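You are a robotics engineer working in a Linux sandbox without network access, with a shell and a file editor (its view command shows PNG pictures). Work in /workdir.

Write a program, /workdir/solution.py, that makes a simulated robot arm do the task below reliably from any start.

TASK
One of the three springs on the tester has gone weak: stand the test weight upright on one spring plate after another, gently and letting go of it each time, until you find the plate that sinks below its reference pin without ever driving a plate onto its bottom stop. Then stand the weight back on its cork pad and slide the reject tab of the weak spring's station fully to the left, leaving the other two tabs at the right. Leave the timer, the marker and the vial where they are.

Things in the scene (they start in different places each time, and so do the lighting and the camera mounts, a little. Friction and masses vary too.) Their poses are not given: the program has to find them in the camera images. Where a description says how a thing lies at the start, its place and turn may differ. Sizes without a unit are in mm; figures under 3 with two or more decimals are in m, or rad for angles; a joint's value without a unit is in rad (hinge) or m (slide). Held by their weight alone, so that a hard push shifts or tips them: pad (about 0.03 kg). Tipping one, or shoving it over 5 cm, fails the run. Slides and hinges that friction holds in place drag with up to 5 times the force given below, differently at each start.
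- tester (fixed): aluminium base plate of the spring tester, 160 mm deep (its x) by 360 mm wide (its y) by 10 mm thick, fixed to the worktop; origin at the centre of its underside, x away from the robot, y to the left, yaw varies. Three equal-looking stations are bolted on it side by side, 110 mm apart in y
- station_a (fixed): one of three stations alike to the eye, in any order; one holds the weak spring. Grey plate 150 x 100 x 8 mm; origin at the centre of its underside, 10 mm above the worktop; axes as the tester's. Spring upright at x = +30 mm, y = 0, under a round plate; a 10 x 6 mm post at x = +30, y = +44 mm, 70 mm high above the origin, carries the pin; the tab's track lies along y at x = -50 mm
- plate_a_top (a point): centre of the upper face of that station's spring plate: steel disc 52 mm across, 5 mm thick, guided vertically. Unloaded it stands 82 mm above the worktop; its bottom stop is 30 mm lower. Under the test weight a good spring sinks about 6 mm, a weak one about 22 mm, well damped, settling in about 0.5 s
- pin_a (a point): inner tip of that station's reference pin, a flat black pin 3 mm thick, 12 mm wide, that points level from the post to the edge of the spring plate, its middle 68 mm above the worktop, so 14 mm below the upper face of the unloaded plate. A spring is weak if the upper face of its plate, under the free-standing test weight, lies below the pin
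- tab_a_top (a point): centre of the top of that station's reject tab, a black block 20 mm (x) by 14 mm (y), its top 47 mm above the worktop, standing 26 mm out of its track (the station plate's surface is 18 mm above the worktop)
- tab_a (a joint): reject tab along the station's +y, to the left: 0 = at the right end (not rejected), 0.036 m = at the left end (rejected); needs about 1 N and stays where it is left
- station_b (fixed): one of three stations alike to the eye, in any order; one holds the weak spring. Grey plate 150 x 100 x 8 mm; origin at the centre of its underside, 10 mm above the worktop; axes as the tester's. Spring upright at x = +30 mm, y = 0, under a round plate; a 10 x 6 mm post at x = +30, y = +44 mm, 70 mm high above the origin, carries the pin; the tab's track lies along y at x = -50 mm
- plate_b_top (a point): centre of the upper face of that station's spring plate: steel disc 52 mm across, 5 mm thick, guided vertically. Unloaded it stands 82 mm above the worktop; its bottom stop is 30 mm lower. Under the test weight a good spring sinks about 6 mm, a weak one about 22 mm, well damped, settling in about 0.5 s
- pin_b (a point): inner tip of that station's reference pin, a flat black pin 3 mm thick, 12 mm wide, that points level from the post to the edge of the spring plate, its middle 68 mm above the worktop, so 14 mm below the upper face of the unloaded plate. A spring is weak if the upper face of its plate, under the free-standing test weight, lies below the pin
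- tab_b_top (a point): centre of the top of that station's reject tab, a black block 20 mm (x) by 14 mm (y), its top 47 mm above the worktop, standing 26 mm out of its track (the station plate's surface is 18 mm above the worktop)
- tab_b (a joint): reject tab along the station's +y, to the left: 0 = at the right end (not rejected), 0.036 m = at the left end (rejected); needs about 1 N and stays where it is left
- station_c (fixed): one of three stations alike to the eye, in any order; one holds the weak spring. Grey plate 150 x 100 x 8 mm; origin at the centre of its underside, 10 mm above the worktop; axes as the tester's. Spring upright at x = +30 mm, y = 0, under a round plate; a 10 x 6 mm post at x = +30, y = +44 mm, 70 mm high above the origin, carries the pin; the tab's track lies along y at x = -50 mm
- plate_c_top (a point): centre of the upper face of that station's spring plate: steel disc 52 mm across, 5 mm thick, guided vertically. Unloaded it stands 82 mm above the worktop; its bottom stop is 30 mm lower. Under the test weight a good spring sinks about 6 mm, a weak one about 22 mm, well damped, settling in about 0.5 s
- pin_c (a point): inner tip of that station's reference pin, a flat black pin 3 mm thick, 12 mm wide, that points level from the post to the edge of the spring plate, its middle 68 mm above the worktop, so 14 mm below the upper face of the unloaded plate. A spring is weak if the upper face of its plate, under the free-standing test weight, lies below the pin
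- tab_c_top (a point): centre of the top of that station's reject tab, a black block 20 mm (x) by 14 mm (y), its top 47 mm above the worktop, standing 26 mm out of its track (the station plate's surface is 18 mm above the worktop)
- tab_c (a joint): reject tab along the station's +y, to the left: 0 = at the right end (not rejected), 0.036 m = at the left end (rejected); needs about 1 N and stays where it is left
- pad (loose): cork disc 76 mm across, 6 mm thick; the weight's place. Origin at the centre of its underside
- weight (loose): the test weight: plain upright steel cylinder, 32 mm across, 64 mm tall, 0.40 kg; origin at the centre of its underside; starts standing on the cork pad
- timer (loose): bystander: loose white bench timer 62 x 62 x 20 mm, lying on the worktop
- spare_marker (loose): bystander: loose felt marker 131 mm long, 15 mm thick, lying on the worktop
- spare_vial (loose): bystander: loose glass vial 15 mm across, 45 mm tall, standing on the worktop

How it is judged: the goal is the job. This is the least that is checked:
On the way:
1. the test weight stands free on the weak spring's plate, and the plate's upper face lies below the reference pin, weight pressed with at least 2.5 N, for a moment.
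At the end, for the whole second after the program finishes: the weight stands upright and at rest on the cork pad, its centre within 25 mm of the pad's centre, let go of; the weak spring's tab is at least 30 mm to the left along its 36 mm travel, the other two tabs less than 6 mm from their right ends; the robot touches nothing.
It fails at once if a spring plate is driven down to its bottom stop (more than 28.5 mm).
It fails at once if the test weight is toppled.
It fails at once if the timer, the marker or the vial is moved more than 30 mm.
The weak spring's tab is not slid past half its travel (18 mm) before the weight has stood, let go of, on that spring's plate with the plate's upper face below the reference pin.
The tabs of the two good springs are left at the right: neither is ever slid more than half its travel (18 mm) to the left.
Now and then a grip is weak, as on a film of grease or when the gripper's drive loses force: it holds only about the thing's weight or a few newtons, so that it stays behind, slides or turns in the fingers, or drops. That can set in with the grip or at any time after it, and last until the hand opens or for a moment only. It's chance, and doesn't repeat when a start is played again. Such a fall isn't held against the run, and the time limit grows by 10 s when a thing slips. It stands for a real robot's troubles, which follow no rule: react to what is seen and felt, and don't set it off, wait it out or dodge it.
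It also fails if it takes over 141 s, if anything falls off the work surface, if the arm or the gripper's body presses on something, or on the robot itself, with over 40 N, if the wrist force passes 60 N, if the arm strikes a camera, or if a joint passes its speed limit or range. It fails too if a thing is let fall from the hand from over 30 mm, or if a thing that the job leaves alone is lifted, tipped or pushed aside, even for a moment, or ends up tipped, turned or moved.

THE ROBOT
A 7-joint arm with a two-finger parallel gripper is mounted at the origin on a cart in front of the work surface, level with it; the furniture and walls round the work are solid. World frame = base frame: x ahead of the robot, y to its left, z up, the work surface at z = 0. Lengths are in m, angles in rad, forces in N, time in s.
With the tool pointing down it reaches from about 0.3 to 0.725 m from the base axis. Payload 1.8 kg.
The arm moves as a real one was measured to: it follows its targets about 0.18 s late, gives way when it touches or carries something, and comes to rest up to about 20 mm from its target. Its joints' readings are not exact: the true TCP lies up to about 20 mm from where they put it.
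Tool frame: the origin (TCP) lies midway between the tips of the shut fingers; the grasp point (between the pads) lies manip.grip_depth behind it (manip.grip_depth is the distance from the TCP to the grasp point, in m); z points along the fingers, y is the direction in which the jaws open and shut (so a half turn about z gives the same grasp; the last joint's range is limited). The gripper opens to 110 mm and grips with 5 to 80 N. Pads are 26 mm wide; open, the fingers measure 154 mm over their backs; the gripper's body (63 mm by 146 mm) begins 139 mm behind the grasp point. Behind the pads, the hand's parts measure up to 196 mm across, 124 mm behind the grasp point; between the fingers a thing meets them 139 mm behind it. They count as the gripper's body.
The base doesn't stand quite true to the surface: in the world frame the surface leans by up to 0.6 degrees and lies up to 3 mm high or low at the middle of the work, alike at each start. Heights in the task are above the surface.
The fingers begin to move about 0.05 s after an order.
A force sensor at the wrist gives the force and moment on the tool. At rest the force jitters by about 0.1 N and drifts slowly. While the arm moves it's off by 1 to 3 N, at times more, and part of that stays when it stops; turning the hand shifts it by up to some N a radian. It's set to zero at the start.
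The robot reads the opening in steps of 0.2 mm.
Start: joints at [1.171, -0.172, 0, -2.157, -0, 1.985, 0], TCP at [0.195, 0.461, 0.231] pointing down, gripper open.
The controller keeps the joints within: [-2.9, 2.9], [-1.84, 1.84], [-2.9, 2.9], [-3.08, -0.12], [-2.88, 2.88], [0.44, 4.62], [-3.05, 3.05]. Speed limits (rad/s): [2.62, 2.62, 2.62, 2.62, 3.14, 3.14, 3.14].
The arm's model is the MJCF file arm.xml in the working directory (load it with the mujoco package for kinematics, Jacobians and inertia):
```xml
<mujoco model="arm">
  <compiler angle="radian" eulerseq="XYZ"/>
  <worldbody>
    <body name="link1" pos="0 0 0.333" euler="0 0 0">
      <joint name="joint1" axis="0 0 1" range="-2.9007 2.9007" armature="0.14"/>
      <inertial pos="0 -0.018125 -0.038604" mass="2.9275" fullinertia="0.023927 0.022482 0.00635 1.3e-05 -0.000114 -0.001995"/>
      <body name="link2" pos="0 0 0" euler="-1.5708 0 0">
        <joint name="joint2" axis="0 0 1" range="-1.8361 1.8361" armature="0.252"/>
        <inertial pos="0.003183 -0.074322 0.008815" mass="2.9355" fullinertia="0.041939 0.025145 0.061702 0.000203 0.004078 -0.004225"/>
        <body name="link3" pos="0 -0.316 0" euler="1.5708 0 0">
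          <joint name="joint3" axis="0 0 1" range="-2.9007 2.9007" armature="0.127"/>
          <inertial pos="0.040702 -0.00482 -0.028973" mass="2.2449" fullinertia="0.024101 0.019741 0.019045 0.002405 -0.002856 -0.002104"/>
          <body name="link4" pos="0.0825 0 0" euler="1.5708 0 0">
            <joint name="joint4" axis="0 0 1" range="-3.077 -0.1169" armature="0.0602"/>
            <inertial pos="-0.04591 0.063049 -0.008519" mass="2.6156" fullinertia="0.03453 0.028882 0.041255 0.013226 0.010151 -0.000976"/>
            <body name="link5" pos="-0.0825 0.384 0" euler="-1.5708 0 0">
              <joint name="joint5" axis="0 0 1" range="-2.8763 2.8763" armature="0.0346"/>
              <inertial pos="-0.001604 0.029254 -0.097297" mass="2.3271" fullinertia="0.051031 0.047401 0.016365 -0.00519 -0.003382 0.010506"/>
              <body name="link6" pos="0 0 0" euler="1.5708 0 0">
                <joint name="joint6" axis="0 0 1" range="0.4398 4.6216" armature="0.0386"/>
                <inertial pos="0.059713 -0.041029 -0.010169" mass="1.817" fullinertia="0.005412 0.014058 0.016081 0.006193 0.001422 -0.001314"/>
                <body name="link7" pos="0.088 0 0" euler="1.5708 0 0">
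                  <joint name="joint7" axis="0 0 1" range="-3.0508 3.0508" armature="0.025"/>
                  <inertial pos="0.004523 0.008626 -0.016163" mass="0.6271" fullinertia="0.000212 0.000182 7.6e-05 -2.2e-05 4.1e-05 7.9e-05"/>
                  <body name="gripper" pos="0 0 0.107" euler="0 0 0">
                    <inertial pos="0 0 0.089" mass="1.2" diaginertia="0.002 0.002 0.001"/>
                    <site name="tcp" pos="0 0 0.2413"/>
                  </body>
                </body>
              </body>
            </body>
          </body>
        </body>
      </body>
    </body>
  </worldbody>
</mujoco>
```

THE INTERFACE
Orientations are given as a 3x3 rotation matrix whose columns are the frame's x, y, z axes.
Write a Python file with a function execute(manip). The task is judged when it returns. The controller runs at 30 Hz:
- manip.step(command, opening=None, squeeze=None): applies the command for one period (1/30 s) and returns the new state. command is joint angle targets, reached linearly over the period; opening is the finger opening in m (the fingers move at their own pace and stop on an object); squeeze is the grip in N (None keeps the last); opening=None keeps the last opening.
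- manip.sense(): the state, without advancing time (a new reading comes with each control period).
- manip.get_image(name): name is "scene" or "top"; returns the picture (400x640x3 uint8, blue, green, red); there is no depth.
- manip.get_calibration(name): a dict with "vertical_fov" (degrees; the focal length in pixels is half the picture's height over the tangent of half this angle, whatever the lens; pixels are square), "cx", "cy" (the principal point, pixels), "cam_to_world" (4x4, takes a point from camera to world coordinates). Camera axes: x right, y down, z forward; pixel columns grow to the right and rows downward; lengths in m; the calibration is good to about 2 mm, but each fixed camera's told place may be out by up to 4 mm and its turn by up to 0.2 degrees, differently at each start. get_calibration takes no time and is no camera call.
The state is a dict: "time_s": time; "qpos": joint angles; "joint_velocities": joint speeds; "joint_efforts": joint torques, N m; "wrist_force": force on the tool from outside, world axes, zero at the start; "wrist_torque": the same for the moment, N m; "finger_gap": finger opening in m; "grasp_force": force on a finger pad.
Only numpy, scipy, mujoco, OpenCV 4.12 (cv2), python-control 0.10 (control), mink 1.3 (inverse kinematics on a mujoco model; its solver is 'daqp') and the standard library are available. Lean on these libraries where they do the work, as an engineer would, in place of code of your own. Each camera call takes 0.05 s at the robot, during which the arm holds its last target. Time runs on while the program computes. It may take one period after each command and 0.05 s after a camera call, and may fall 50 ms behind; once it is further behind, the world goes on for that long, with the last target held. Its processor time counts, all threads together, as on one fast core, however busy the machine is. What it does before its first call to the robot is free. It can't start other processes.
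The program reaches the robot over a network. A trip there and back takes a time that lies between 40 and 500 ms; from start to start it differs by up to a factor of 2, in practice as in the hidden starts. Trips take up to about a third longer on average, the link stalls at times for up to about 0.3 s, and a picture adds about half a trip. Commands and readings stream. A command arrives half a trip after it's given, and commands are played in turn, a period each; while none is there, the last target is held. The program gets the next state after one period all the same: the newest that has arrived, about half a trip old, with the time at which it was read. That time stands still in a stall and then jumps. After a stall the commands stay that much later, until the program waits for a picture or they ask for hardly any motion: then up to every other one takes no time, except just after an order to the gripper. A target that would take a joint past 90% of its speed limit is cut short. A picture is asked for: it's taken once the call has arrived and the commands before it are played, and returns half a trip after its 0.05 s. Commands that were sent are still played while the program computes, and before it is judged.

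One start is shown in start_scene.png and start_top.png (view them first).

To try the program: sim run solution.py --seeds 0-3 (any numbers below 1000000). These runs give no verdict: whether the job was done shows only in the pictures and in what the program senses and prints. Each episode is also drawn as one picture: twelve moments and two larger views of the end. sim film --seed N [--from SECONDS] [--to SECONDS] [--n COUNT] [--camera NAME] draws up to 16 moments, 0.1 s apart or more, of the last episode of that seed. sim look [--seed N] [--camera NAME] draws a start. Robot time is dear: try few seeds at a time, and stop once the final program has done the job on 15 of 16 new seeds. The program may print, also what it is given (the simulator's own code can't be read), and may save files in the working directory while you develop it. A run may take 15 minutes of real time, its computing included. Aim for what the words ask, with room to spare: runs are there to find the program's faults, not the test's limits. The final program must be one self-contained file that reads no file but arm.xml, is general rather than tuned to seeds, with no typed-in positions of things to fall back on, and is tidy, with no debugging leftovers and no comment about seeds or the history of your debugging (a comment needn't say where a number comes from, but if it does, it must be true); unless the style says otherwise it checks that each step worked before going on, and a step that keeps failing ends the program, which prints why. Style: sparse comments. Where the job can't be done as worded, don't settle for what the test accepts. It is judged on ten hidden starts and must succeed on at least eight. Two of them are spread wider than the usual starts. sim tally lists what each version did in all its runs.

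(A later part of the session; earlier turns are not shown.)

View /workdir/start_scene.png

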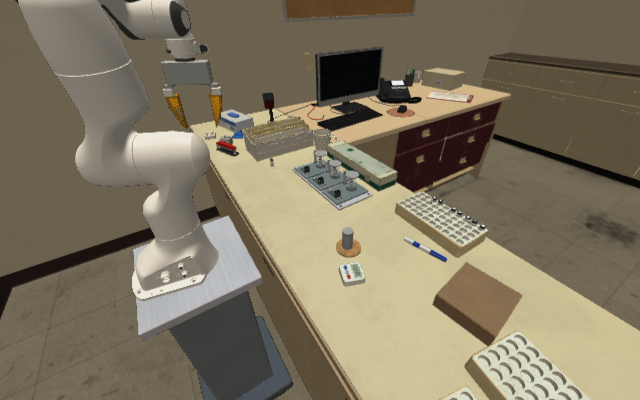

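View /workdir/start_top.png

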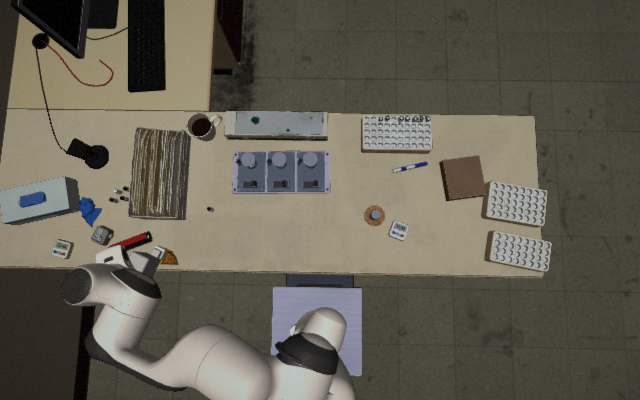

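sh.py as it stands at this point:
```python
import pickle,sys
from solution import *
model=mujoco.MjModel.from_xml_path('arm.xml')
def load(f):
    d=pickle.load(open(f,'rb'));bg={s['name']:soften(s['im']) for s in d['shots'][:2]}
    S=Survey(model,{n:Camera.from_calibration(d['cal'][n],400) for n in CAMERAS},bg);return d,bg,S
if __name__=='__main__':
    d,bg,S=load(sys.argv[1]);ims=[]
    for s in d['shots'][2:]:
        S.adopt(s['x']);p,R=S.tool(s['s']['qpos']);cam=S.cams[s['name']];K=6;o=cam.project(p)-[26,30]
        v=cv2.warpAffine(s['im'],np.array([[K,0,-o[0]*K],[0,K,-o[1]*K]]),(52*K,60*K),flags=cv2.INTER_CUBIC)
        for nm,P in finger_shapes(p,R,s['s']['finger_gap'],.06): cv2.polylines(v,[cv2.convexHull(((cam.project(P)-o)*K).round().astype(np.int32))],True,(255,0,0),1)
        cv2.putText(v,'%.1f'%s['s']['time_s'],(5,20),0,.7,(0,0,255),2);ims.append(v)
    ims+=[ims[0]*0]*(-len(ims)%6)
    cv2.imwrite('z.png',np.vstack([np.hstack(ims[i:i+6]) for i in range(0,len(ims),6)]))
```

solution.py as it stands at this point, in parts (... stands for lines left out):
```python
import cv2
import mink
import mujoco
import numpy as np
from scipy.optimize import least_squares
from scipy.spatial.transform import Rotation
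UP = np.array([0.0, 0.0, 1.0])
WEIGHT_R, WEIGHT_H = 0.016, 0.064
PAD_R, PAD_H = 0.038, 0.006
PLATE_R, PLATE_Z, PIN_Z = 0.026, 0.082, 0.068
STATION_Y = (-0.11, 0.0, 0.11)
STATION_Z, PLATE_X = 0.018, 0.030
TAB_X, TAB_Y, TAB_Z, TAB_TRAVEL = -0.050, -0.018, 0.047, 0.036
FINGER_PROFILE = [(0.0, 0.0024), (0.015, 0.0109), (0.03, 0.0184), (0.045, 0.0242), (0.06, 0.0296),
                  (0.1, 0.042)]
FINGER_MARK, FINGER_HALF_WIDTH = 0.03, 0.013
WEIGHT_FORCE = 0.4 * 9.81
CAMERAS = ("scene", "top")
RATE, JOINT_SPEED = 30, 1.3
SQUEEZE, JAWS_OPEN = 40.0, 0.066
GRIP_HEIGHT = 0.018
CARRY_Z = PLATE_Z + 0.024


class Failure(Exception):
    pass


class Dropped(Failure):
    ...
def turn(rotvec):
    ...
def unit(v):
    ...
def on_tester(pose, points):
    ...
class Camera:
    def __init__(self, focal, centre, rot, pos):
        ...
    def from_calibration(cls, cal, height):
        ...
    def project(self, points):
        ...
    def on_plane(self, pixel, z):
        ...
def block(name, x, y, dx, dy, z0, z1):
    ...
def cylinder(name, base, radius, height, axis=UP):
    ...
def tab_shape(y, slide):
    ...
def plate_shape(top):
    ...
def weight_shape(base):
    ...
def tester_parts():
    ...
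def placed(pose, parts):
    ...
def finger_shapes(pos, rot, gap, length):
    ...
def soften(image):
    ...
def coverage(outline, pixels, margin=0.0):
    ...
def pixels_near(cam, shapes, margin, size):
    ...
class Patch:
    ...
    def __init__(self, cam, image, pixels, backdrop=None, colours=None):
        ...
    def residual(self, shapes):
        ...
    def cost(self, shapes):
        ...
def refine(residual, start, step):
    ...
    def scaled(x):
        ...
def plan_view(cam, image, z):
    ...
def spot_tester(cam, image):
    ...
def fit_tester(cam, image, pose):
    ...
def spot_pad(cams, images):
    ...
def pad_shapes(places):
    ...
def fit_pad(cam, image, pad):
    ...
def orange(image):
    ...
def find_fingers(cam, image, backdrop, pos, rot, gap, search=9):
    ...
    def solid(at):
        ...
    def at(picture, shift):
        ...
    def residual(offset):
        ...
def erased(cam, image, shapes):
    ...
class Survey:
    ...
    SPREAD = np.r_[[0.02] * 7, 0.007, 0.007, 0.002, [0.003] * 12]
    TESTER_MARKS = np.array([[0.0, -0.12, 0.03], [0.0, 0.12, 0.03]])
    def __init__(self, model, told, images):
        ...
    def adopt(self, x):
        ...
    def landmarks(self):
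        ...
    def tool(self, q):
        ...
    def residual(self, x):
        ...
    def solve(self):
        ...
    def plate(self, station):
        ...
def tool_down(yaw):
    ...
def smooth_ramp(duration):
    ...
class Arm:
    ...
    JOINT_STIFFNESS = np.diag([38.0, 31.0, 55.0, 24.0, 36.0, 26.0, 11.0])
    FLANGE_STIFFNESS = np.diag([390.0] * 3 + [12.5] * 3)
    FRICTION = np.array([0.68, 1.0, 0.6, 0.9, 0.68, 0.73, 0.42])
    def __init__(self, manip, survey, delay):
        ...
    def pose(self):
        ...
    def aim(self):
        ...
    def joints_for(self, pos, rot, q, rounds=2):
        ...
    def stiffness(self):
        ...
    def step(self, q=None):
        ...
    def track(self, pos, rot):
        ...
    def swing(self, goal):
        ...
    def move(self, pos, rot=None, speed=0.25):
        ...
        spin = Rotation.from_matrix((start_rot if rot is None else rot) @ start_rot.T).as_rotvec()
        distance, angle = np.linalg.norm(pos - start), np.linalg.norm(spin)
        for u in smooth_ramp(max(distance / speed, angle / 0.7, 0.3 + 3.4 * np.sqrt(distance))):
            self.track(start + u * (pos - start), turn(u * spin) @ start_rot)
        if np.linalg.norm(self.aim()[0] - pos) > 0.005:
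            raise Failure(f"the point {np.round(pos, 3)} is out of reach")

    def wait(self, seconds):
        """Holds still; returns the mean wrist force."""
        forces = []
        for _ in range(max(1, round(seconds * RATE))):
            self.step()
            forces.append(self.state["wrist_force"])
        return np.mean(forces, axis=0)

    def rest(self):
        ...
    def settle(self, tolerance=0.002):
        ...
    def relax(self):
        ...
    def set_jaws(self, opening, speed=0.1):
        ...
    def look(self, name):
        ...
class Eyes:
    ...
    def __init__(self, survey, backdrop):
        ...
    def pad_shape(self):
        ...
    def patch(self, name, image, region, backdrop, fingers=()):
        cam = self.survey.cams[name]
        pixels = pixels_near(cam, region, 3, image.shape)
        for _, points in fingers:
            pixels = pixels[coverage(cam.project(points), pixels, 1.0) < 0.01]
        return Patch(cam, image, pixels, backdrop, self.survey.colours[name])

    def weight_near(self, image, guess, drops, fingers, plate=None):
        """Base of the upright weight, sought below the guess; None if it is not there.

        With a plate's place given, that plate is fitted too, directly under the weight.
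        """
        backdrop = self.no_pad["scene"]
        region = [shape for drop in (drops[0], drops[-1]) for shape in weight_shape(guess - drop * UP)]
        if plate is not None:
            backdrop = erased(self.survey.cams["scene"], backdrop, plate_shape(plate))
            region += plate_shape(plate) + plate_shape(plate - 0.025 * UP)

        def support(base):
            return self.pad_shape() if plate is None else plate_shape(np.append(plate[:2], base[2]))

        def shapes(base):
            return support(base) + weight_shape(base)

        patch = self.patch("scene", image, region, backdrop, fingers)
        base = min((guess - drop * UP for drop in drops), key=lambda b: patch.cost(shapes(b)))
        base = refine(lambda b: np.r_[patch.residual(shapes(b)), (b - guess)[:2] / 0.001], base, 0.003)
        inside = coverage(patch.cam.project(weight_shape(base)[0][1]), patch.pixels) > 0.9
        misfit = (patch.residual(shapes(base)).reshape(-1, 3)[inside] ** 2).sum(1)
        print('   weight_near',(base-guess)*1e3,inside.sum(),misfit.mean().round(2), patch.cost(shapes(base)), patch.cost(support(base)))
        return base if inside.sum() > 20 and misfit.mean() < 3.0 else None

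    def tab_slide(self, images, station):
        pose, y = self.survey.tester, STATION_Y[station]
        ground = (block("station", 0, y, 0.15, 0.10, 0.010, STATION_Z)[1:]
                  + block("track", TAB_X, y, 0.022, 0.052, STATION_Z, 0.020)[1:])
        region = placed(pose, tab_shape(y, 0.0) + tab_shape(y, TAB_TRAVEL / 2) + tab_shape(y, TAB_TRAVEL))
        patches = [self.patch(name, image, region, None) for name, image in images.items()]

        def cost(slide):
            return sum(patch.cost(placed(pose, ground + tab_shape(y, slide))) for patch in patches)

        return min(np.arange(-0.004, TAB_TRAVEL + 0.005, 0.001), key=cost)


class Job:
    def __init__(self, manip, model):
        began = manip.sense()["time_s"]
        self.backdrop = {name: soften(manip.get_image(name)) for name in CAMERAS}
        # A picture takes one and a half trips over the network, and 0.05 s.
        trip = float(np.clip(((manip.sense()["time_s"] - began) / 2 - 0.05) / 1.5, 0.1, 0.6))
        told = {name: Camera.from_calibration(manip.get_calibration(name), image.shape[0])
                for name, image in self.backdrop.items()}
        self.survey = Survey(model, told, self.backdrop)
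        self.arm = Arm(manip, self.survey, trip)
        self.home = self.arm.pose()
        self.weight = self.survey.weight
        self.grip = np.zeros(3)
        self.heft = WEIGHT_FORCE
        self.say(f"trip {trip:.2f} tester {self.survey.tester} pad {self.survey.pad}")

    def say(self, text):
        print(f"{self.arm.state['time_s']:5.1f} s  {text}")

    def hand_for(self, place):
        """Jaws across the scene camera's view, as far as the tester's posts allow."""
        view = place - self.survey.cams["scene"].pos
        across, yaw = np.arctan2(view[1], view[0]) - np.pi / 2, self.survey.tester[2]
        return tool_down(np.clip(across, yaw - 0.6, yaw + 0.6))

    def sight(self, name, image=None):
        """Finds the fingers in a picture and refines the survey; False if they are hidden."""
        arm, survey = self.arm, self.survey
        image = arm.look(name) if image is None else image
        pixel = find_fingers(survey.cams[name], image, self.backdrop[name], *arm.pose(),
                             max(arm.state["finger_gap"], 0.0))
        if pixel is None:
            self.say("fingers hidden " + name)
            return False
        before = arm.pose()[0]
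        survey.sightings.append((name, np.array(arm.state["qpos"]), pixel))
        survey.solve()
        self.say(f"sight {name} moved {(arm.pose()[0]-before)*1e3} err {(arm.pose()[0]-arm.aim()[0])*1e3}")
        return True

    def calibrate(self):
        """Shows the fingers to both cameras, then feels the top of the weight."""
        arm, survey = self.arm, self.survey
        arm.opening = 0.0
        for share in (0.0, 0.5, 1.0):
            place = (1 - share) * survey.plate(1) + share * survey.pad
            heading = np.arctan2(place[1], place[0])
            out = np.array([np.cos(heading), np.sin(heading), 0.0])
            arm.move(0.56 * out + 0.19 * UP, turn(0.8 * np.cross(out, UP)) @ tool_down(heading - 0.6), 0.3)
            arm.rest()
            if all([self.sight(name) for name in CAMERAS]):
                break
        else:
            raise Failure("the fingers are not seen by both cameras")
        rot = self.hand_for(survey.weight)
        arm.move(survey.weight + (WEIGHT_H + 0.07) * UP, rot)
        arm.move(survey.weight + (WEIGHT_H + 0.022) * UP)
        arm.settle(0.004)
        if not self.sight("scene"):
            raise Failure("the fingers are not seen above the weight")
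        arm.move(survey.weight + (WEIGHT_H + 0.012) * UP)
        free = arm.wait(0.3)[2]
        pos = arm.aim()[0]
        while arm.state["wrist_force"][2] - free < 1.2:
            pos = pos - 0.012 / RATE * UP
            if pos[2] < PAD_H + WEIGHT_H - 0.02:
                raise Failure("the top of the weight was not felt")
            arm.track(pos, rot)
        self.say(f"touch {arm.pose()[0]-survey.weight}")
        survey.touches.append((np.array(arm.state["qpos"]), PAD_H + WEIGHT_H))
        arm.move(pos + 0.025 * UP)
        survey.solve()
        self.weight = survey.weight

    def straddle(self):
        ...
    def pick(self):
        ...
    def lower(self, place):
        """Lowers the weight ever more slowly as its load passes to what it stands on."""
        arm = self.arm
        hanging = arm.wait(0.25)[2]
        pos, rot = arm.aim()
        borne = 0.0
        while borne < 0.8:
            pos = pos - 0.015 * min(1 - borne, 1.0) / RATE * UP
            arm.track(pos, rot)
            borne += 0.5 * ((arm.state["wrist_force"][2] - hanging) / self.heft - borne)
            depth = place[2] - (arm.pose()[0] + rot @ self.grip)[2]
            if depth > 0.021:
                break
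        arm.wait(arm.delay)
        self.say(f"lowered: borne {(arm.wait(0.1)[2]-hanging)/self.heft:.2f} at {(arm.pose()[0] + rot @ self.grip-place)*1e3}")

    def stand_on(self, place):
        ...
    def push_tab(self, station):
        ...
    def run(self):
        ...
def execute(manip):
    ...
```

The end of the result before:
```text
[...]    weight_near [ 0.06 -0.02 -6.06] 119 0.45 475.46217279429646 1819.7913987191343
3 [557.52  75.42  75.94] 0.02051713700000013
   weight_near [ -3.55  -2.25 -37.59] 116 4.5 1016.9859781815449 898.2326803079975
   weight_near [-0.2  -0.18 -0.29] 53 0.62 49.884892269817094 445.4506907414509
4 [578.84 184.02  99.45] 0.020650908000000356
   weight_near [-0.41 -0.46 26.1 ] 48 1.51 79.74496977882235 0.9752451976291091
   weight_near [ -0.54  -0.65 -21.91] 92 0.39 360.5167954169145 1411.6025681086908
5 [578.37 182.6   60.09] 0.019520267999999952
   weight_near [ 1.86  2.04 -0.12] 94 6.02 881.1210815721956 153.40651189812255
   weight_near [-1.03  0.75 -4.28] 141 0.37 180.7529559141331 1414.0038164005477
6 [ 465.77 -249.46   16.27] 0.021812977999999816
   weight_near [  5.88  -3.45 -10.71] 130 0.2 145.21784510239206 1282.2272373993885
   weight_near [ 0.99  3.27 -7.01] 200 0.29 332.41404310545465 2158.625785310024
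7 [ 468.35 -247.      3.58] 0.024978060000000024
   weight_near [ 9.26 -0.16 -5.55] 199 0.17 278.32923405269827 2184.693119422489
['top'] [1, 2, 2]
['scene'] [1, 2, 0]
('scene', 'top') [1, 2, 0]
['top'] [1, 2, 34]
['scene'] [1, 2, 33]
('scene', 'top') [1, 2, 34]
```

```bash
cd /workdir; python - <<'E'
s=open('p2b.py').read()
a=s.index("    def weight_near");b=s.index("    def tab_slide")
s=s[:a]+'''    def upright_weight(self, image, fingers, guess, drops=(0.0,), plate=None):
        """Base of the weight near the guess, or None if it is not there.

        Given several drops its height is sought, otherwise its place at the guessed height.
        Given a plate's place, that plate is fitted too, directly under the weight.
        """
        backdrop = self.no_pad["scene"]
        region = [shape for drop in (drops[0], drops[-1]) for shape in weight_shape(guess - drop * UP)]
        if plate is not None:
            backdrop = erased(self.survey.cams["scene"], backdrop, plate_shape(plate))
            region += plate_shape(plate) + plate_shape(plate - 0.025 * UP)
        spread = np.array([0.001, 0.001, 1.0] if len(drops) > 1 else [0.01, 0.01, 1e-5])

        def support(base):
            return self.pad_shape() if plate is None else plate_shape(np.append(plate[:2], base[2]))

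        def shapes(base):
            return support(base) + weight_shape(base)

        patch = self.patch("scene", image, region, backdrop, fingers)
        base = min((guess - drop * UP for drop in drops), key=lambda b: patch.cost(shapes(b)))
        base = refine(lambda b: np.r_[patch.residual(shapes(b)), (b - guess) / spread], base, 0.003)
        inside = coverage(patch.cam.project(weight_shape(base)[0][1]), patch.pixels) > 0.9
        misfit = (patch.residual(shapes(base)).reshape(-1, 3) ** 2).sum(1)
        print('     seen',(base-guess)*1e3,inside.sum(),misfit[inside].mean().round(2), round(misfit.sum()), round(patch.cost(support(base))))  # DBG
        if inside.sum() < 20 or misfit[inside].mean() > 2.0 or misfit.sum() > 0.7 * patch.cost(support(base)):
            return None
        return base

'''+s[b:]
open('p2b.py','w').write(s)
E
cat > p3.py <<'E'


class Job:
    def __init__(self, manip, model):
        began = manip.sense()["time_s"]
        self.backdrop = {name: soften(manip.get_image(name)) for name in CAMERAS}
        # A picture takes one and a half trips over the network, and 0.05 s.
        trip = float(np.clip(((manip.sense()["time_s"] - began) / 2 - 0.05) / 1.5, 0.1, 0.6))
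        told = {name: Camera.from_calibration(manip.get_calibration(name), image.shape[0])
                for name, image in self.backdrop.items()}
        self.survey = Survey(model, told, self.backdrop)
        self.eyes = Eyes(self.survey, self.backdrop)
        self.arm = Arm(manip, self.survey, trip)
        self.home = self.arm.q
        self.weight = self.survey.weight  # its base, where it last stood
        self.station = None  # whose plate it last stood on
        self.grip = np.zeros(3)  # its base in the tool frame while held
        self.unladen = 0.0  # vertical wrist force with nothing held
        self.say(f"trip {trip:.2f} tester {self.survey.tester} pad {self.survey.pad}")  # DBG

    def say(self, text):
        print(f"{self.arm.state['time_s']:5.1f} s  {text}")

    def hand_for(self, place):
        """Jaws across the scene camera's view, as far as the tester's posts allow."""
        view = place - self.survey.cams["scene"].pos
        across, yaw = np.arctan2(view[1], view[0]) - np.pi / 2, self.survey.tester[2]
        return tool_down(np.clip(across, yaw - 0.6, yaw + 0.6))

    def fingers(self):
        return finger_shapes(*self.arm.pose(), self.arm.state["finger_gap"], 0.11)

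    def held_base(self):
        pos, rot = self.arm.pose()
        return pos + rot @ self.grip

    def sight(self, name):
        """Finds the fingers in a picture and refines the survey; False if they are hidden."""
        arm, survey = self.arm, self.survey
        image = arm.look(name)
        pixel = find_fingers(survey.cams[name], image, self.backdrop[name], *arm.pose(),
                             arm.state["finger_gap"])
        if pixel is None:
            self.say("fingers hidden " + name)  # DBG
            return False
        before = arm.pose()[0]  # DBG
        survey.sightings.append((name, np.array(arm.state["qpos"]), pixel))
        survey.solve()
        self.say(f"sight {name} moved {(arm.pose()[0]-before)*1e3} err {(arm.pose()[0]-arm.aim()[0])*1e3}")  # DBG
        return True

    def show_fingers(self):
        """Tilts the hand out from under the arm, so that both cameras see the fingers."""
        arm, survey = self.arm, self.survey
        arm.opening = 0.0
        for share in (0.1, 0.5, 0.9):
            x, y, _ = (1 - share) * survey.plate(1) + share * survey.pad
            heading = np.arctan2(y, x)
            q = arm.joints_for(turn(heading * UP) @ [0.40, 0.0, 0.15], tool_down(heading - 1.25), arm.q, 30)
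            q[5] += 0.7
            arm.swing(q)
            arm.rest()
            if all([self.sight(name) for name in CAMERAS]):
                return
        raise Failure("the fingers are not seen by both cameras")

    def feel_weight(self):
        """Touches the top of the weight with the shut fingers, which fixes the hand's height."""
        arm, survey = self.arm, self.survey
        rot, top = self.hand_for(survey.weight), WEIGHT_H * UP
        arm.swing(arm.joints_for(survey.weight + top + 0.06 * UP, rot, arm.q, 30))
        arm.rest()
        if not self.sight("scene"):
            raise Failure("the fingers are not seen above the weight")
        arm.move(survey.weight + top + 0.015 * UP, rot)
        arm.settle(0.004)
        unladen = arm.wait(0.15)[2]
        pos, pressing = arm.aim()[0], 0.0
        while pressing < 1.2:
            pos = pos - 0.012 / RATE * UP
            if pos[2] < PAD_H + WEIGHT_H - 0.022:
                raise Failure("the top of the weight was not felt")
            arm.track(pos, rot)
            pressing += 0.5 * (arm.state["wrist_force"][2] - unladen - pressing)
        self.say(f"touch {(arm.pose()[0]-survey.weight-top)*1e3}")  # DBG
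        survey.touches.append((np.array(arm.state["qpos"]), PAD_H + WEIGHT_H))
        arm.move(survey.weight + top + 0.018 * UP)
        survey.solve()
        self.weight = survey.weight

    def straddle(self):
        """Brings the open fingers round the standing weight."""
        arm = self.arm
        arm.opening = JAWS_OPEN
        off = arm.pose()[0] - self.weight - GRIP_HEIGHT * UP
        if np.hypot(*off[:2]) < 0.003 and abs(off[2]) < 0.006:
            return
        if np.hypot(*off[:2]) > 0.012 or off[2] > WEIGHT_H - GRIP_HEIGHT:
            above = self.weight + (WEIGHT_H + 0.018) * UP
            if np.hypot(*off[:2]) > 0.02:
                arm.travel(above, self.hand_for(self.weight))
            elif np.linalg.norm(arm.aim()[0] - above) > 0.005:
                arm.move(above)
            arm.settle(0.004)
            self.sight("scene")
        arm.move(self.weight + GRIP_HEIGHT * UP, speed=0.05)
        arm.settle(0.0025)

    def slide_in_hand(self):
        """Looks how far the held weight has slid down, and allows for it from now on."""
        image = self.arm.look("scene")
        guess = self.held_base()
        base = self.eyes.upright_weight(image, self.fingers(), guess, np.arange(-0.004, 0.04, 0.002))
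        if base is None:
            self.say('not seen in hand')  # DBG
            return 0.0
        self.grip[2] += guess[2] - base[2]
        return guess[2] - base[2]

    def close_on_weight(self):
        arm = self.arm
        self.unladen = arm.wait(0.2)[2]
        arm.set_jaws(2 * WEIGHT_R - 0.004, 0.07)
        arm.opening = 0.0
        arm.wait_for(lambda state: state["finger_gap"] < 2 * WEIGHT_R and state["grasp_force"] > SQUEEZE / 2,
                     arm.delay + 0.7)
        arm.holding, arm.load = True, WEIGHT_FORCE

    def hanging_load(self):
        return self.unladen - self.arm.wait(0.2)[2]

    def lift(self):
        """Grips the weight and lifts it a little; True if the grip is sound."""
        arm = self.arm
        self.close_on_weight()
        pos, rot = arm.pose()
        self.grip = rot.T @ (self.weight - pos) * [1, 0, 1]
        rise = 0.015 if self.station is None else CARRY_Z - self.weight[2]
        arm.move(arm.aim()[0] + rise * UP)
        arm.rest()
        load, slid = self.hanging_load(), self.slide_in_hand()
        self.say(f"lift: grip {self.grip*1e3} load {load:.2f} slid {slid*1e3:.1f} squeeze {arm.state['grasp_force']:.1f}")  # DBG
        return load > 0.7 * WEIGHT_FORCE and slid < 0.005 and arm.state["grasp_force"] > SQUEEZE / 2

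    def lower(self, floor):
        """Lowers the weight ever more slowly as its load passes to what it stands on.

        Returns the distance that the weight sank while the load passed.
        """
        arm = self.arm
        load = self.hanging_load()
        if abs(load - WEIGHT_FORCE) < 0.8:
            self.unladen += WEIGHT_FORCE - load
            load = WEIGHT_FORCE
        pos, rot = arm.aim()
        start = touched = self.held_base()[2]
        while load > 0.2 * WEIGHT_FORCE and self.held_base()[2] > floor:
            pos = pos - 0.015 * min(load / WEIGHT_FORCE, 1.0) / RATE * UP
            arm.track(pos, rot)
            load += 0.5 * (self.unladen - arm.state["wrist_force"][2] - load)
            if load > 0.8 * WEIGHT_FORCE:
                touched = self.held_base()[2]
        arm.wait(arm.delay + 0.1)
        self.say(f"lowered: load {load:.2f} {self.unladen - arm.state['wrist_force'][2]:.2f} at {self.held_base()[2]*1e3:.1f} sank {(touched-self.held_base()[2])*1e3:.1f}")  # DBG
        return touched - self.held_base()[2]

    def let_go(self):
        arm = self.arm
        arm.holding, arm.load, arm.opening = False, 0.0, 2 * WEIGHT_R
        arm.relax()
        arm.set_jaws(JAWS_OPEN)
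        if not arm.wait_for(lambda state: state["finger_gap"] > JAWS_OPEN - 0.01, 2.0):
            raise Failure("the fingers do not open")

    def put_down(self, station, height):
        """Stands the weight on what is below it and sees it standing free; returns the felt sink."""
        arm = self.arm
        sank = self.lower(height - (0.008 if station is None else 0.022))
        guess = np.append(self.held_base()[:2], height)
        self.let_go()
        arm.wait(0.6)
        image = arm.look("scene")
        if station is None:
            base = self.eyes.upright_weight(image, self.fingers(), guess)
        else:
            base = self.eyes.upright_weight(image, self.fingers(), guess, np.arange(0, 0.03, 0.002),
                                            self.survey.plate(station))
        if base is None:
            raise Dropped("the weight is not standing where it was put")
        self.weight, self.station = base, station
        return sank

    def carry(self, station):
        arm = self.arm
        place = self.survey.pad if station is None else self.survey.plate(station)
        rot = self.hand_for(place)
        if self.station is None:
            arm.move(arm.aim()[0] + (CARRY_Z - self.held_base()[2]) * UP)
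        arm.move(np.append(place[:2], CARRY_Z) - rot @ self.grip, rot, 0.16)
        if station is None:
            arm.move(place + 0.035 * UP - rot @ self.grip)
        arm.settle(0.003)
        self.slide_in_hand()
        return self.put_down(station, place[2])

    def stand_on(self, station):
        """Moves the weight to a station's plate, or to the pad for None; returns the felt sink."""
        for _ in range(5):
            try:
                self.straddle()
                if self.lift():
                    return self.carry(station)
                self.say("The grip is weak: putting the weight back to grip it anew.")
                self.put_down(self.station, self.weight[2] if self.station is None else PLATE_Z)
            except Dropped as reason:
                self.say(f"Recovering: {reason}.")
                self.recover()
        raise Failure("the weight keeps slipping")

    def recover(self):
        self.arm.opening=JAWS_OPEN
        self.survey_scene()
        raise Failure("lost")

    def survey_scene(self):
        """Takes the arm out of both cameras' way and returns their pictures."""
        arm = self.arm
        arm.move(np.append(arm.aim()[0][:2], max(arm.aim()[0][2], TRAVEL_Z)))
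        arm.swing(self.home)
        arm.rest()
        return {name: arm.look(name) for name in CAMERAS}

    def spring_is_weak(self, station):
        for _ in range(3):
            sank = self.stand_on(station)
            seen, felt = self.weight[2] < PIN_Z, sank > FELT_WEAK_SINK
            self.say(f"Plate {station + 1} from the right stands {abs(self.weight[2] - PIN_Z) * 1000:.0f} mm "
                     f"{'below' if seen else 'above'} its pin.")
            if seen == felt or abs(self.weight[2] - PIN_Z) > 0.005:
                return seen
        raise Failure("sight and touch disagree about a spring")

    def push_tab(self, station):
        arm, tester = self.arm, self.survey.tester
        rot, left = tool_down(tester[2]), turn(UP * tester[2])[:, 1]
        contact = on_tester(tester, [TAB_X, STATION_Y[station] + TAB_Y - 0.007 - FINGER_HALF_WIDTH,
                                     TAB_Z - 0.014])
        start = contact - 0.010 * left
        arm.travel(start + 0.035 * UP, rot, opening=0.0)
        arm.settle(0.004)
        self.sight("scene")
        arm.move(start, rot)
        arm.settle(0.003)
        unladen = arm.wait(0.15)
        for travel in np.arange(-0.010, TAB_TRAVEL + 0.03, 0.018 / RATE):
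            arm.track(contact + travel * left, rot)
            if (unladen - arm.state["wrist_force"]) @ left > 7.0:
                break
        self.say(f"pushed {(arm.pose()[0]-contact)*1e3} {travel} {arm.state['wrist_force']}")  # DBG
        arm.move(contact + (TAB_TRAVEL - 0.010) * left, rot)

    def run(self):
        self.show_fingers()
        self.feel_weight()
        weak = next((station for station in range(3) if self.spring_is_weak(station)), None)
        for _ in range(3):
            self.stand_on(None)
            if np.linalg.norm(self.weight - self.survey.pad) < 0.012:
                break
        else:
            raise Failure("the weight does not come to stand in the middle of its pad")
        if weak is None:
            raise Failure("no plate sank below its pin")
        for _ in range(3):
            self.push_tab(weak)
            images = self.survey_scene()
            slides = [self.eyes.tab_slide(images, station) for station in range(3)]
            self.say(f"tabs {np.array(slides)*1e3} x {self.survey.x[:10]*1e3} res {np.abs(self.survey.residual(self.survey.x)[22:]).max():.1f}")  # DBG
            if slides.pop(weak) > TAB_TRAVEL - 0.005:
                break
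        else:
            raise Failure("the reject tab does not reach the left end")
        if max(slides) > 0.006:
            raise Failure("a good spring's tab is not at the right")
        self.say(f"Done: station {weak + 1} from the right is rejected and the weight is on its pad.")


def execute(manip):
    np.set_printoptions(precision=2, suppress=True, linewidth=200)  # DBG
    cv2.setNumThreads(1)
    model = mujoco.MjModel.from_xml_path("arm.xml")
    try:
        Job(manip, model).run()
    except Failure as reason:
        print(f"Stopped: {reason}.")
E
python - <<'E'
s=open('p2.py').read()
s=s.replace('''    def wait(self, seconds):''','''    def travel(self, pos, rot, opening=None):
        """Goes to a pose by way of a height that clears everything on the tester."""
        here = self.aim()[0]
        if here[2] < TRAVEL_Z - 0.01:
            self.move(np.append(here[:2], TRAVEL_Z))
        if opening is not None:
            self.opening = opening
        self.swing(self.joints_for(np.append(pos[:2], max(pos[2], TRAVEL_Z)), rot, self.q, 30))
        self.move(pos, rot)

    def wait_for(self, condition, timeout):
        for _ in range(round(timeout * RATE)):
            self.step()
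            if condition(self.state):
                return True
        return False

    def wait(self, seconds):''')
open('p2.py','w').write(s)
s=open('p1.py').read()
s=s.replace("CARRY_Z = PLATE_Z + 0.024\n","CARRY_Z, TRAVEL_Z = PLATE_Z + 0.024, 0.17\nFELT_WEAK_SINK = 0.010\n")
open('p1.py','w').write(s)
E
cat > mk.sh <<'E'
cat p1.py p2.py p2b.py p3.py > full.py; cat full.py rec.txt > dev.py; grep -v '# DBG' full.py > solution.py
E
sed -i 's/from solution/from full/' sh.py; sh mk.sh
cat > t5.py <<'E'
from sh import *
np.set_printoptions(precision=3,suppress=True)
d,bg,S=load('data/r_526_81.pkl')
class Mp:
    def sense(s): return d['log'][0][2]
A=Arm(Mp(),S,.2);q0=A.q
for h in (-.1,.1,.45):
  q=A.joints_for(turn(h*UP)@[.40,0,.15],tool_down(h-1.25),q0,30);q[5]+=.7;print(q,S.tool(q)[0])
  for w in ([.55,-.37,.13],[.4,-.2,.13]):
    q2=A.joints_for(np.array(w),tool_down(-.6),q,30);print(q2,S.tool(q2)[0])
    print([S.tool(q0+u*(q-q0))[0][2].round(3) for u in np.linspace(0,1,8)],[S.tool(q+u*(q2-q))[0][2].round(3) for u in np.linspace(0,1,8)])
E
python t5.py | sed 's/np.float64//g'
```

```text
[-0.103 -0.402 -0.    -2.599  0.004  2.897 -0.326] [ 0.601 -0.061  0.289]
[-0.594  0.403 -0.    -1.675  0.003  2.076 -1.566] [ 0.55 -0.37  0.13]
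[(0.227), (0.227), (0.23), (0.236), (0.246), (0.258), (0.272), (0.289)] [(0.289), (0.27), (0.25), (0.228), (0.204), (0.18), (0.155), (0.13)]
[-0.466 -0.22  -0.    -2.484  0.004  2.263 -1.44 ] [ 0.4  -0.2   0.13]
[(0.227), (0.227), (0.23), (0.236), (0.246), (0.258), (0.272), (0.289)] [(0.289), (0.258), (0.23), (0.204), (0.181), (0.161), (0.144), (0.13)]
[ 0.097 -0.403 -0.    -2.599  0.004  2.897 -0.326] [0.601 0.059 0.289]
[-0.594  0.403 -0.    -1.675  0.003  2.076 -1.566] [ 0.55 -0.37  0.13]
[(0.227), (0.227), (0.23), (0.237), (0.246), (0.258), (0.272), (0.289)] [(0.289), (0.27), (0.25), (0.228), (0.204), (0.18), (0.155), (0.13)]
[-0.466 -0.22  -0.    -2.484  0.004  2.263 -1.44 ] [ 0.4  -0.2   0.13]
[(0.227), (0.227), (0.23), (0.237), (0.246), (0.258), (0.272), (0.289)] [(0.289), (0.258), (0.23), (0.204), (0.181), (0.161), (0.144), (0.13)]
[ 0.447 -0.405 -0.    -2.6    0.003  2.897 -0.325] [0.544 0.262 0.289]
[-0.594  0.403  0.    -1.675  0.003  2.076 -1.566] [ 0.55 -0.37  0.13]
[(0.227), (0.227), (0.23), (0.237), (0.246), (0.258), (0.272), (0.289)] [(0.289), (0.27), (0.25), (0.228), (0.204), (0.18), (0.155), (0.13)]
[-0.466 -0.22  -0.    -2.484  0.004  2.263 -1.44 ] [ 0.4  -0.2   0.13]
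[(0.227), (0.227), (0.23), (0.237), (0.246), (0.258), (0.272), (0.289)] [(0.289), (0.258), (0.23), (0.204), (0.181), (0.161), (0.144), (0.13)]
```

```bash
cd /workdir; sed -i 's/\[0.40, 0.0, 0.15\]/[0.37, 0.0, 0.06]/' p3.py; sed -i 's/\[.40,0,.15\]/[.37,0,.06]/' t5.py; sh mk.sh; python t5.py | sed 's/np.float64//g' | head -3;  sim run dev.py --seeds 1-4
```

```text
[-0.102 -0.317  0.    -2.793  0.005  3.176 -0.327] [ 0.571 -0.059  0.199]
[-0.594  0.403 -0.    -1.675  0.003  2.076 -1.566] [ 0.55 -0.37  0.13]
[(0.227), (0.212), (0.2), (0.192), (0.189), (0.188), (0.192), (0.199)] [(0.199), (0.189), (0.178), (0.168), (0.157), (0.148), (0.138), (0.13)]
seed 1: ran (66.63 s, 0.77 s of it while the program computed)
  peaks (forces smoothed over 0.04 s; joint_speed as a share of its limit): {'wrist_N': 11.43, 'joint_speed': 0.41}
  printed:
      1.7 s  trip 0.27 tester [0.46 0.17 0.18] pad [ 0.46 -0.28  0.01]
      4.7 s  sight scene moved [-5.24  1.3  -7.98] err [-1.52 -3.55  1.49]
      5.3 s  sight top moved [-0.9  -2.89  1.59] err [-1.55 -3.52  1.47]
      8.8 s  sight scene moved [0.88 6.81 2.34] err [-0.32 -0.02 -0.52]
     12.3 s  touch [-0.17  0.92  3.71]
     14.9 s  sight scene moved [-0.11 -0.04 -0.01] err [ 0.77  0.31 -0.06]
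         seen [ 0.21  1.58 -2.45] 77 0.51 199 1140
     20.4 s  lift: grip [-0.21 -0.   19.22] load 4.03 slid 2.4 squeeze 40.0
         seen [-1.04  0.67  2.09] 69 0.4 49 971
     30.2 s  lowered: load 0.76 0.60 at 63.5 sank 16.6
         seen [ -0.8   -0.52 -23.39] 126 0.57 371 1894
     32.2 s  Plate 1 from the right stands 9 mm below its pin.
         seen [-0.31  0.99 -0.42] 75 0.49 69 1079
     36.0 s  lift: grip [-1.05 -0.   21.55] load 3.84 slid 0.4 squeeze 40.0
         seen [0.04 1.82 0.01] 90 0.53 224 1363
     44.7 s  lowered: load 0.56 -1.20 at 5.2 sank 0.2
         seen [-1.12  1.06 -0.  ] 228 0.79 396 2602
     52.5 s  sight scene moved [0.56 0.13 0.3 ] err [-1.15  1.05 -1.54]
     58.2 s  pushed [-6.4  36.63  1.47] 0.061399999999999975 [ 1.74 -6.78 -0.22]
     65.1 s  tabs [35.  2.  0.] x [  0.15  -3.59   4.06 -13.03  29.85  -7.76  -0.     0.54   0.64   0.72] res 1.1
     65.1 s  Done: station 1 from the right is rejected and the weight is on its pad.
    data/r_455_165.pkl
seed 2: ran (12.71 s, 0.62 s of it while the program computed)
  peaks (forces smoothed over 0.04 s; joint_speed as a share of its limit): {'wrist_N': 8.45, 'joint_speed': 0.47}
  printed:
      1.3 s  trip 0.22 tester [ 0.54  0.08 -0.16] pad [ 0.55 -0.37  0.01]
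      4.2 s  sight scene moved [-5.35  4.05 -8.26] err [-2.07 -3.39  1.45]
      4.6 s  sight top moved [-0.97 -3.12  1.79] err [-2.1  -3.35  1.43]
      9.9 s  sight scene moved [ 3.98 13.17  1.92] err [  2.15   1.67 -12.85]
    Stopped: the point [ 0.56 -0.37  0.09] is out of reach.
    data/r_539_80.pkl
seed 3: ran (77.78 s, 0.74 s of it while the program computed)
  peaks (forces smoothed over 0.04 s; joint_speed as a share of its limit): {'wrist_N': 11.41, 'joint_speed': 0.46}
  printed:
      1.4 s  trip 0.24 tester [0.56 0.07 0.03] pad [ 0.48 -0.31  0.01]
      4.5 s  sight scene moved [-5.81  1.73 -9.59] err [-1.98 -3.34  1.48]
      5.0 s  sight top moved [-1.14 -3.85  2.27] err [-2.01 -3.28  1.46]
      8.2 s  sight scene moved [3.63 9.39 2.81] err [ 0.16  0.47 -0.7 ]
     11.6 s  touch [0.02 0.84 2.93]
     13.7 s  sight scene moved [0.31 0.46 0.  ] err [0.78 0.4  1.1 ]
         seen [ 0.28  0.98 -0.71] 108 0.6 311 1508
     18.7 s  lift: grip [-0.89 -0.   17.51] load 4.02 slid 0.7 squeeze 40.0
         seen [-0.41 -0.15 -1.07] 73 0.42 82 536
     26.8 s  lowered: load 0.68 -0.03 at 74.3 sank 5.7
         seen [ 0.37  0.68 -7.95] 135 0.48 492 1334
     28.7 s  Plate 1 from the right stands 6 mm above its pin.
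         seen [ 0.4  -0.15 -2.54] 69 0.48 70 516
     32.1 s  lift: grip [-0.17 -0.   21.08] load 3.99 slid 2.5 squeeze 40.0
         seen [ 0.14 -0.42  0.09] 61 0.47 66 483
     39.4 s  lowered: load 0.78 0.63 at 64.3 sank 14.8
         seen [  0.39   0.13 -24.59] 109 0.49 538 1465
     41.2 s  Plate 2 from the right stands 11 mm below its pin.
         seen [ 0.31 -0.25 -0.45] 58 0.59 63 478
     46.0 s  lift: grip [ 0.1   0.   17.79] load 4.01 slid 0.4 squeeze 40.0
         seen [-0.65  0.19 -1.72] 105 0.58 236 1540
     54.4 s  lowered: load 0.59 -1.20 at 5.4 sank 0.7
         seen [-0.91  0.25 -0.  ] 231 0.59 352 2677
     63.8 s  sight scene moved [-0.27 -0.15 -0.08] err [ 0.72 -1.87  0.88]
     69.7 s  pushed [-2.52 38.96 -0.32] 0.06559999999999998 [ 0.21 -7.07 -0.62]
     76.2 s  tabs [ 2. 35.  0.] x [ -2.64  -6.83   7.94 -17.42  31.11  -5.53   0.    -0.18  -0.88   0.19] res 0.9
     76.2 s  Done: station 2 from the right is rejected and the weight is on its pad.
    data/r_562_67.pkl
seed 4: ran (64.14 s, 0.69 s of it while the program computed)
  peaks (forces smoothed over 0.04 s; joint_speed as a share of its limit): {'wrist_N': 10.61, 'joint_speed': 0.5}
  printed:
      1.7 s  trip 0.32 tester [ 0.52  0.   -0.17] pad [ 0.54 -0.28  0.01]
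      4.7 s  sight scene moved [ -6.17   5.62 -10.2 ] err [-2.42 -3.16  1.48]
      5.3 s  sight top moved [-2.32 -5.22  3.62] err [-2.46 -3.08  1.43]
      8.3 s  sight scene moved [1.16 6.94 2.02] err [ 0.83 -0.3  -1.31]
     11.5 s  touch [-0.01  0.79  4.92]
     14.1 s  sight scene moved [-0.16 -0.17 -0.  ] err [ 0.3   0.34 -0.82]
         seen [-0.7   0.56  0.49] 115 0.43 201 1314
     19.5 s  lift: grip [-0.1  -0.   16.15] load 4.09 slid -0.5 squeeze 40.0
         seen [0.02 0.43 0.16] 108 0.31 75 1368
     28.9 s  lowered: load 0.75 0.45 at 63.1 sank 16.6
         seen [  0.2    0.79 -22.54] 158 0.37 540 2673
     30.7 s  Plate 1 from the right stands 9 mm below its pin.
         seen [ 0.4   1.47 -1.34] 107 0.42 86 1330
     34.5 s  lift: grip [ 0.54 -0.   20.47] load 3.81 slid 1.3 squeeze 40.0
         seen [ 0.11  1.6  -0.99] 117 0.45 219 1528
     42.4 s  lowered: load 0.35 -2.69 at 4.5 sank 0.5
         seen [-1.14  1.02 -0.  ] 196 0.41 306 2118
     50.0 s  sight scene moved [0.43 0.16 0.07] err [-0.79  0.77 -1.74]
     55.9 s  pushed [ 6.84 39.18  0.79] 0.06379999999999998 [-0.91 -6.96 -0.29]
     62.6 s  tabs [36.  1.  1.] x [ -1.03  -4.83   6.34 -17.81  33.    -1.74  -0.    -0.78  -0.18   0.79] res 0.7
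     62.6 s  Done: station 1 from the right is rejected and the weight is on its pad.
    data/r_524_3.pkl
seed 1 drawn, picture: /workdir/pics/film_9_1.png
seed 2 drawn, picture: /workdir/pics/film_9_2.png
seed 3 drawn, picture: /workdir/pics/film_9_3.png
seed 4 drawn, picture: /workdir/pics/film_9_4.png
4 run
```

View /workdir/pics/film_9_2.png

```bash
cd /workdir; python -c "
import pickle,numpy as np
np.set_printoptions(precision=2,suppress=True,linewidth=200)
d=pickle.load(open('data/r_539_80.pkl','rb'))
for q,k,s in d['log'][::15]: print(round(s['time_s'],1),q,s['qpos'],s['wrist_force'])"
```

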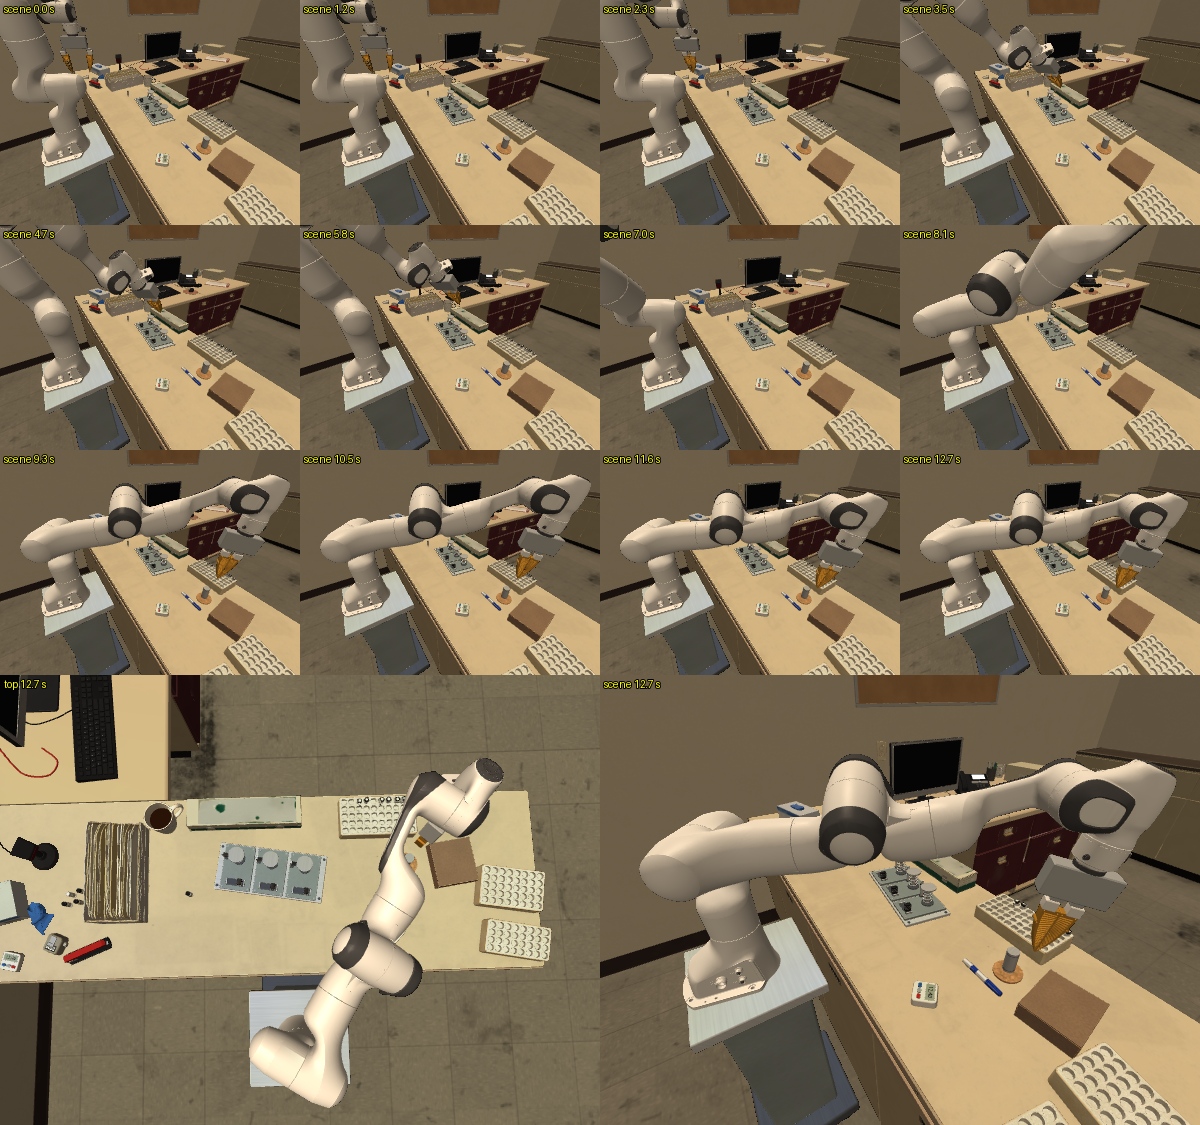

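```text
1.4 [ 1.17 -0.18  0.   -2.16  0.    1.99 -0.  ] [ 1.17 -0.16 -0.   -2.16  0.    1.99 -0.  ] [-0.09 -0.06  0.07]
1.9 [ 0.97 -0.23  0.01 -2.29  0.01  2.21 -0.08] [ 1.17 -0.17 -0.   -2.16  0.    1.99 -0.  ] [-0.5   0.13  0.18]
2.4 [ 0.43 -0.3   0.01 -2.6   0.02  2.78 -0.24] [ 0.95 -0.19 -0.   -2.27  0.    2.23 -0.07] [-1.98  2.19  0.42]
2.9 [ 0.07 -0.36  0.01 -2.81  0.02  3.16 -0.35] [ 0.37 -0.24 -0.01 -2.57  0.    2.82 -0.26] [ 0.59 -0.82 -1.23]
3.4 [ 0.04 -0.36  0.01 -2.82  0.02  3.18 -0.35] [ 0.07 -0.31 -0.01 -2.77  0.    3.14 -0.33] [-0.6  -1.96  0.1 ]
4.7 [ 0.05 -0.36  0.   -2.8   0.03  3.16 -0.35] [ 0.05 -0.33 -0.01 -2.8   0.    3.17 -0.33] [-0.11 -0.16  0.32]
5.3 [ 0.13 -0.39  0.01 -2.71  0.11  3.07 -0.38] [ 0.05 -0.33 -0.01 -2.8   0.    3.17 -0.33] [-0.32 -0.24 -0.27]
5.8 [ 0.39 -0.49  0.04 -2.44  0.4   2.86 -0.5 ] [ 0.12 -0.35  0.01 -2.73  0.09  3.11 -0.36] [-0.1  -0.87 -0.97]
6.3 [ 0.85 -0.69  0.1  -1.97  0.9   2.49 -0.69] [ 0.36 -0.44  0.04 -2.49  0.35  2.93 -0.46] [ 1.29 -1.32 -1.25]
6.8 [ 1.42 -0.93  0.17 -1.39  1.52  2.03 -0.93] [ 0.84 -0.65  0.12 -1.98  0.88  2.53 -0.67] [4.52 4.55 0.96]
7.3 [ 1.97 -1.17  0.25 -0.83  2.11  1.59 -1.16] [ 1.37 -0.92  0.21 -1.41  1.5   2.07 -0.89] [-8.75  2.02  3.88]
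7.8 [ 2.37 -1.35  0.3  -0.42  2.56  1.26 -1.33] [ 1.92 -1.2   0.24 -0.87  2.09  1.64 -1.09] [-4.07 -8.05  2.9 ]
8.3 [ 2.57 -1.43  0.32 -0.22  2.77  1.09 -1.42] [ 2.39 -1.38  0.29 -0.45  2.54  1.28 -1.28] [ 2.52 -0.8  -1.53]
8.8 [ 2.6  -1.45  0.33 -0.18  2.81  1.07 -1.43] [ 2.58 -1.45  0.31 -0.23  2.76  1.12 -1.38] [ 0.45  0.55 -1.27]
9.3 [ 2.6  -1.45  0.33 -0.18  2.81  1.07 -1.43] [ 2.61 -1.45  0.32 -0.18  2.79  1.09 -1.42] [-0.11 -0.3  -0.22]
10.3 [ 2.6  -1.46  0.35 -0.17  2.76  1.12 -1.4 ] [ 2.61 -1.45  0.32 -0.18  2.79  1.09 -1.42] [ 0.03 -0.56 -0.19]
10.8 [ 2.59 -1.51  0.34 -0.17  2.77  1.16 -1.4 ] [ 2.6  -1.46  0.34 -0.18  2.78  1.1  -1.42] [-0.06 -0.09  0.45]
```

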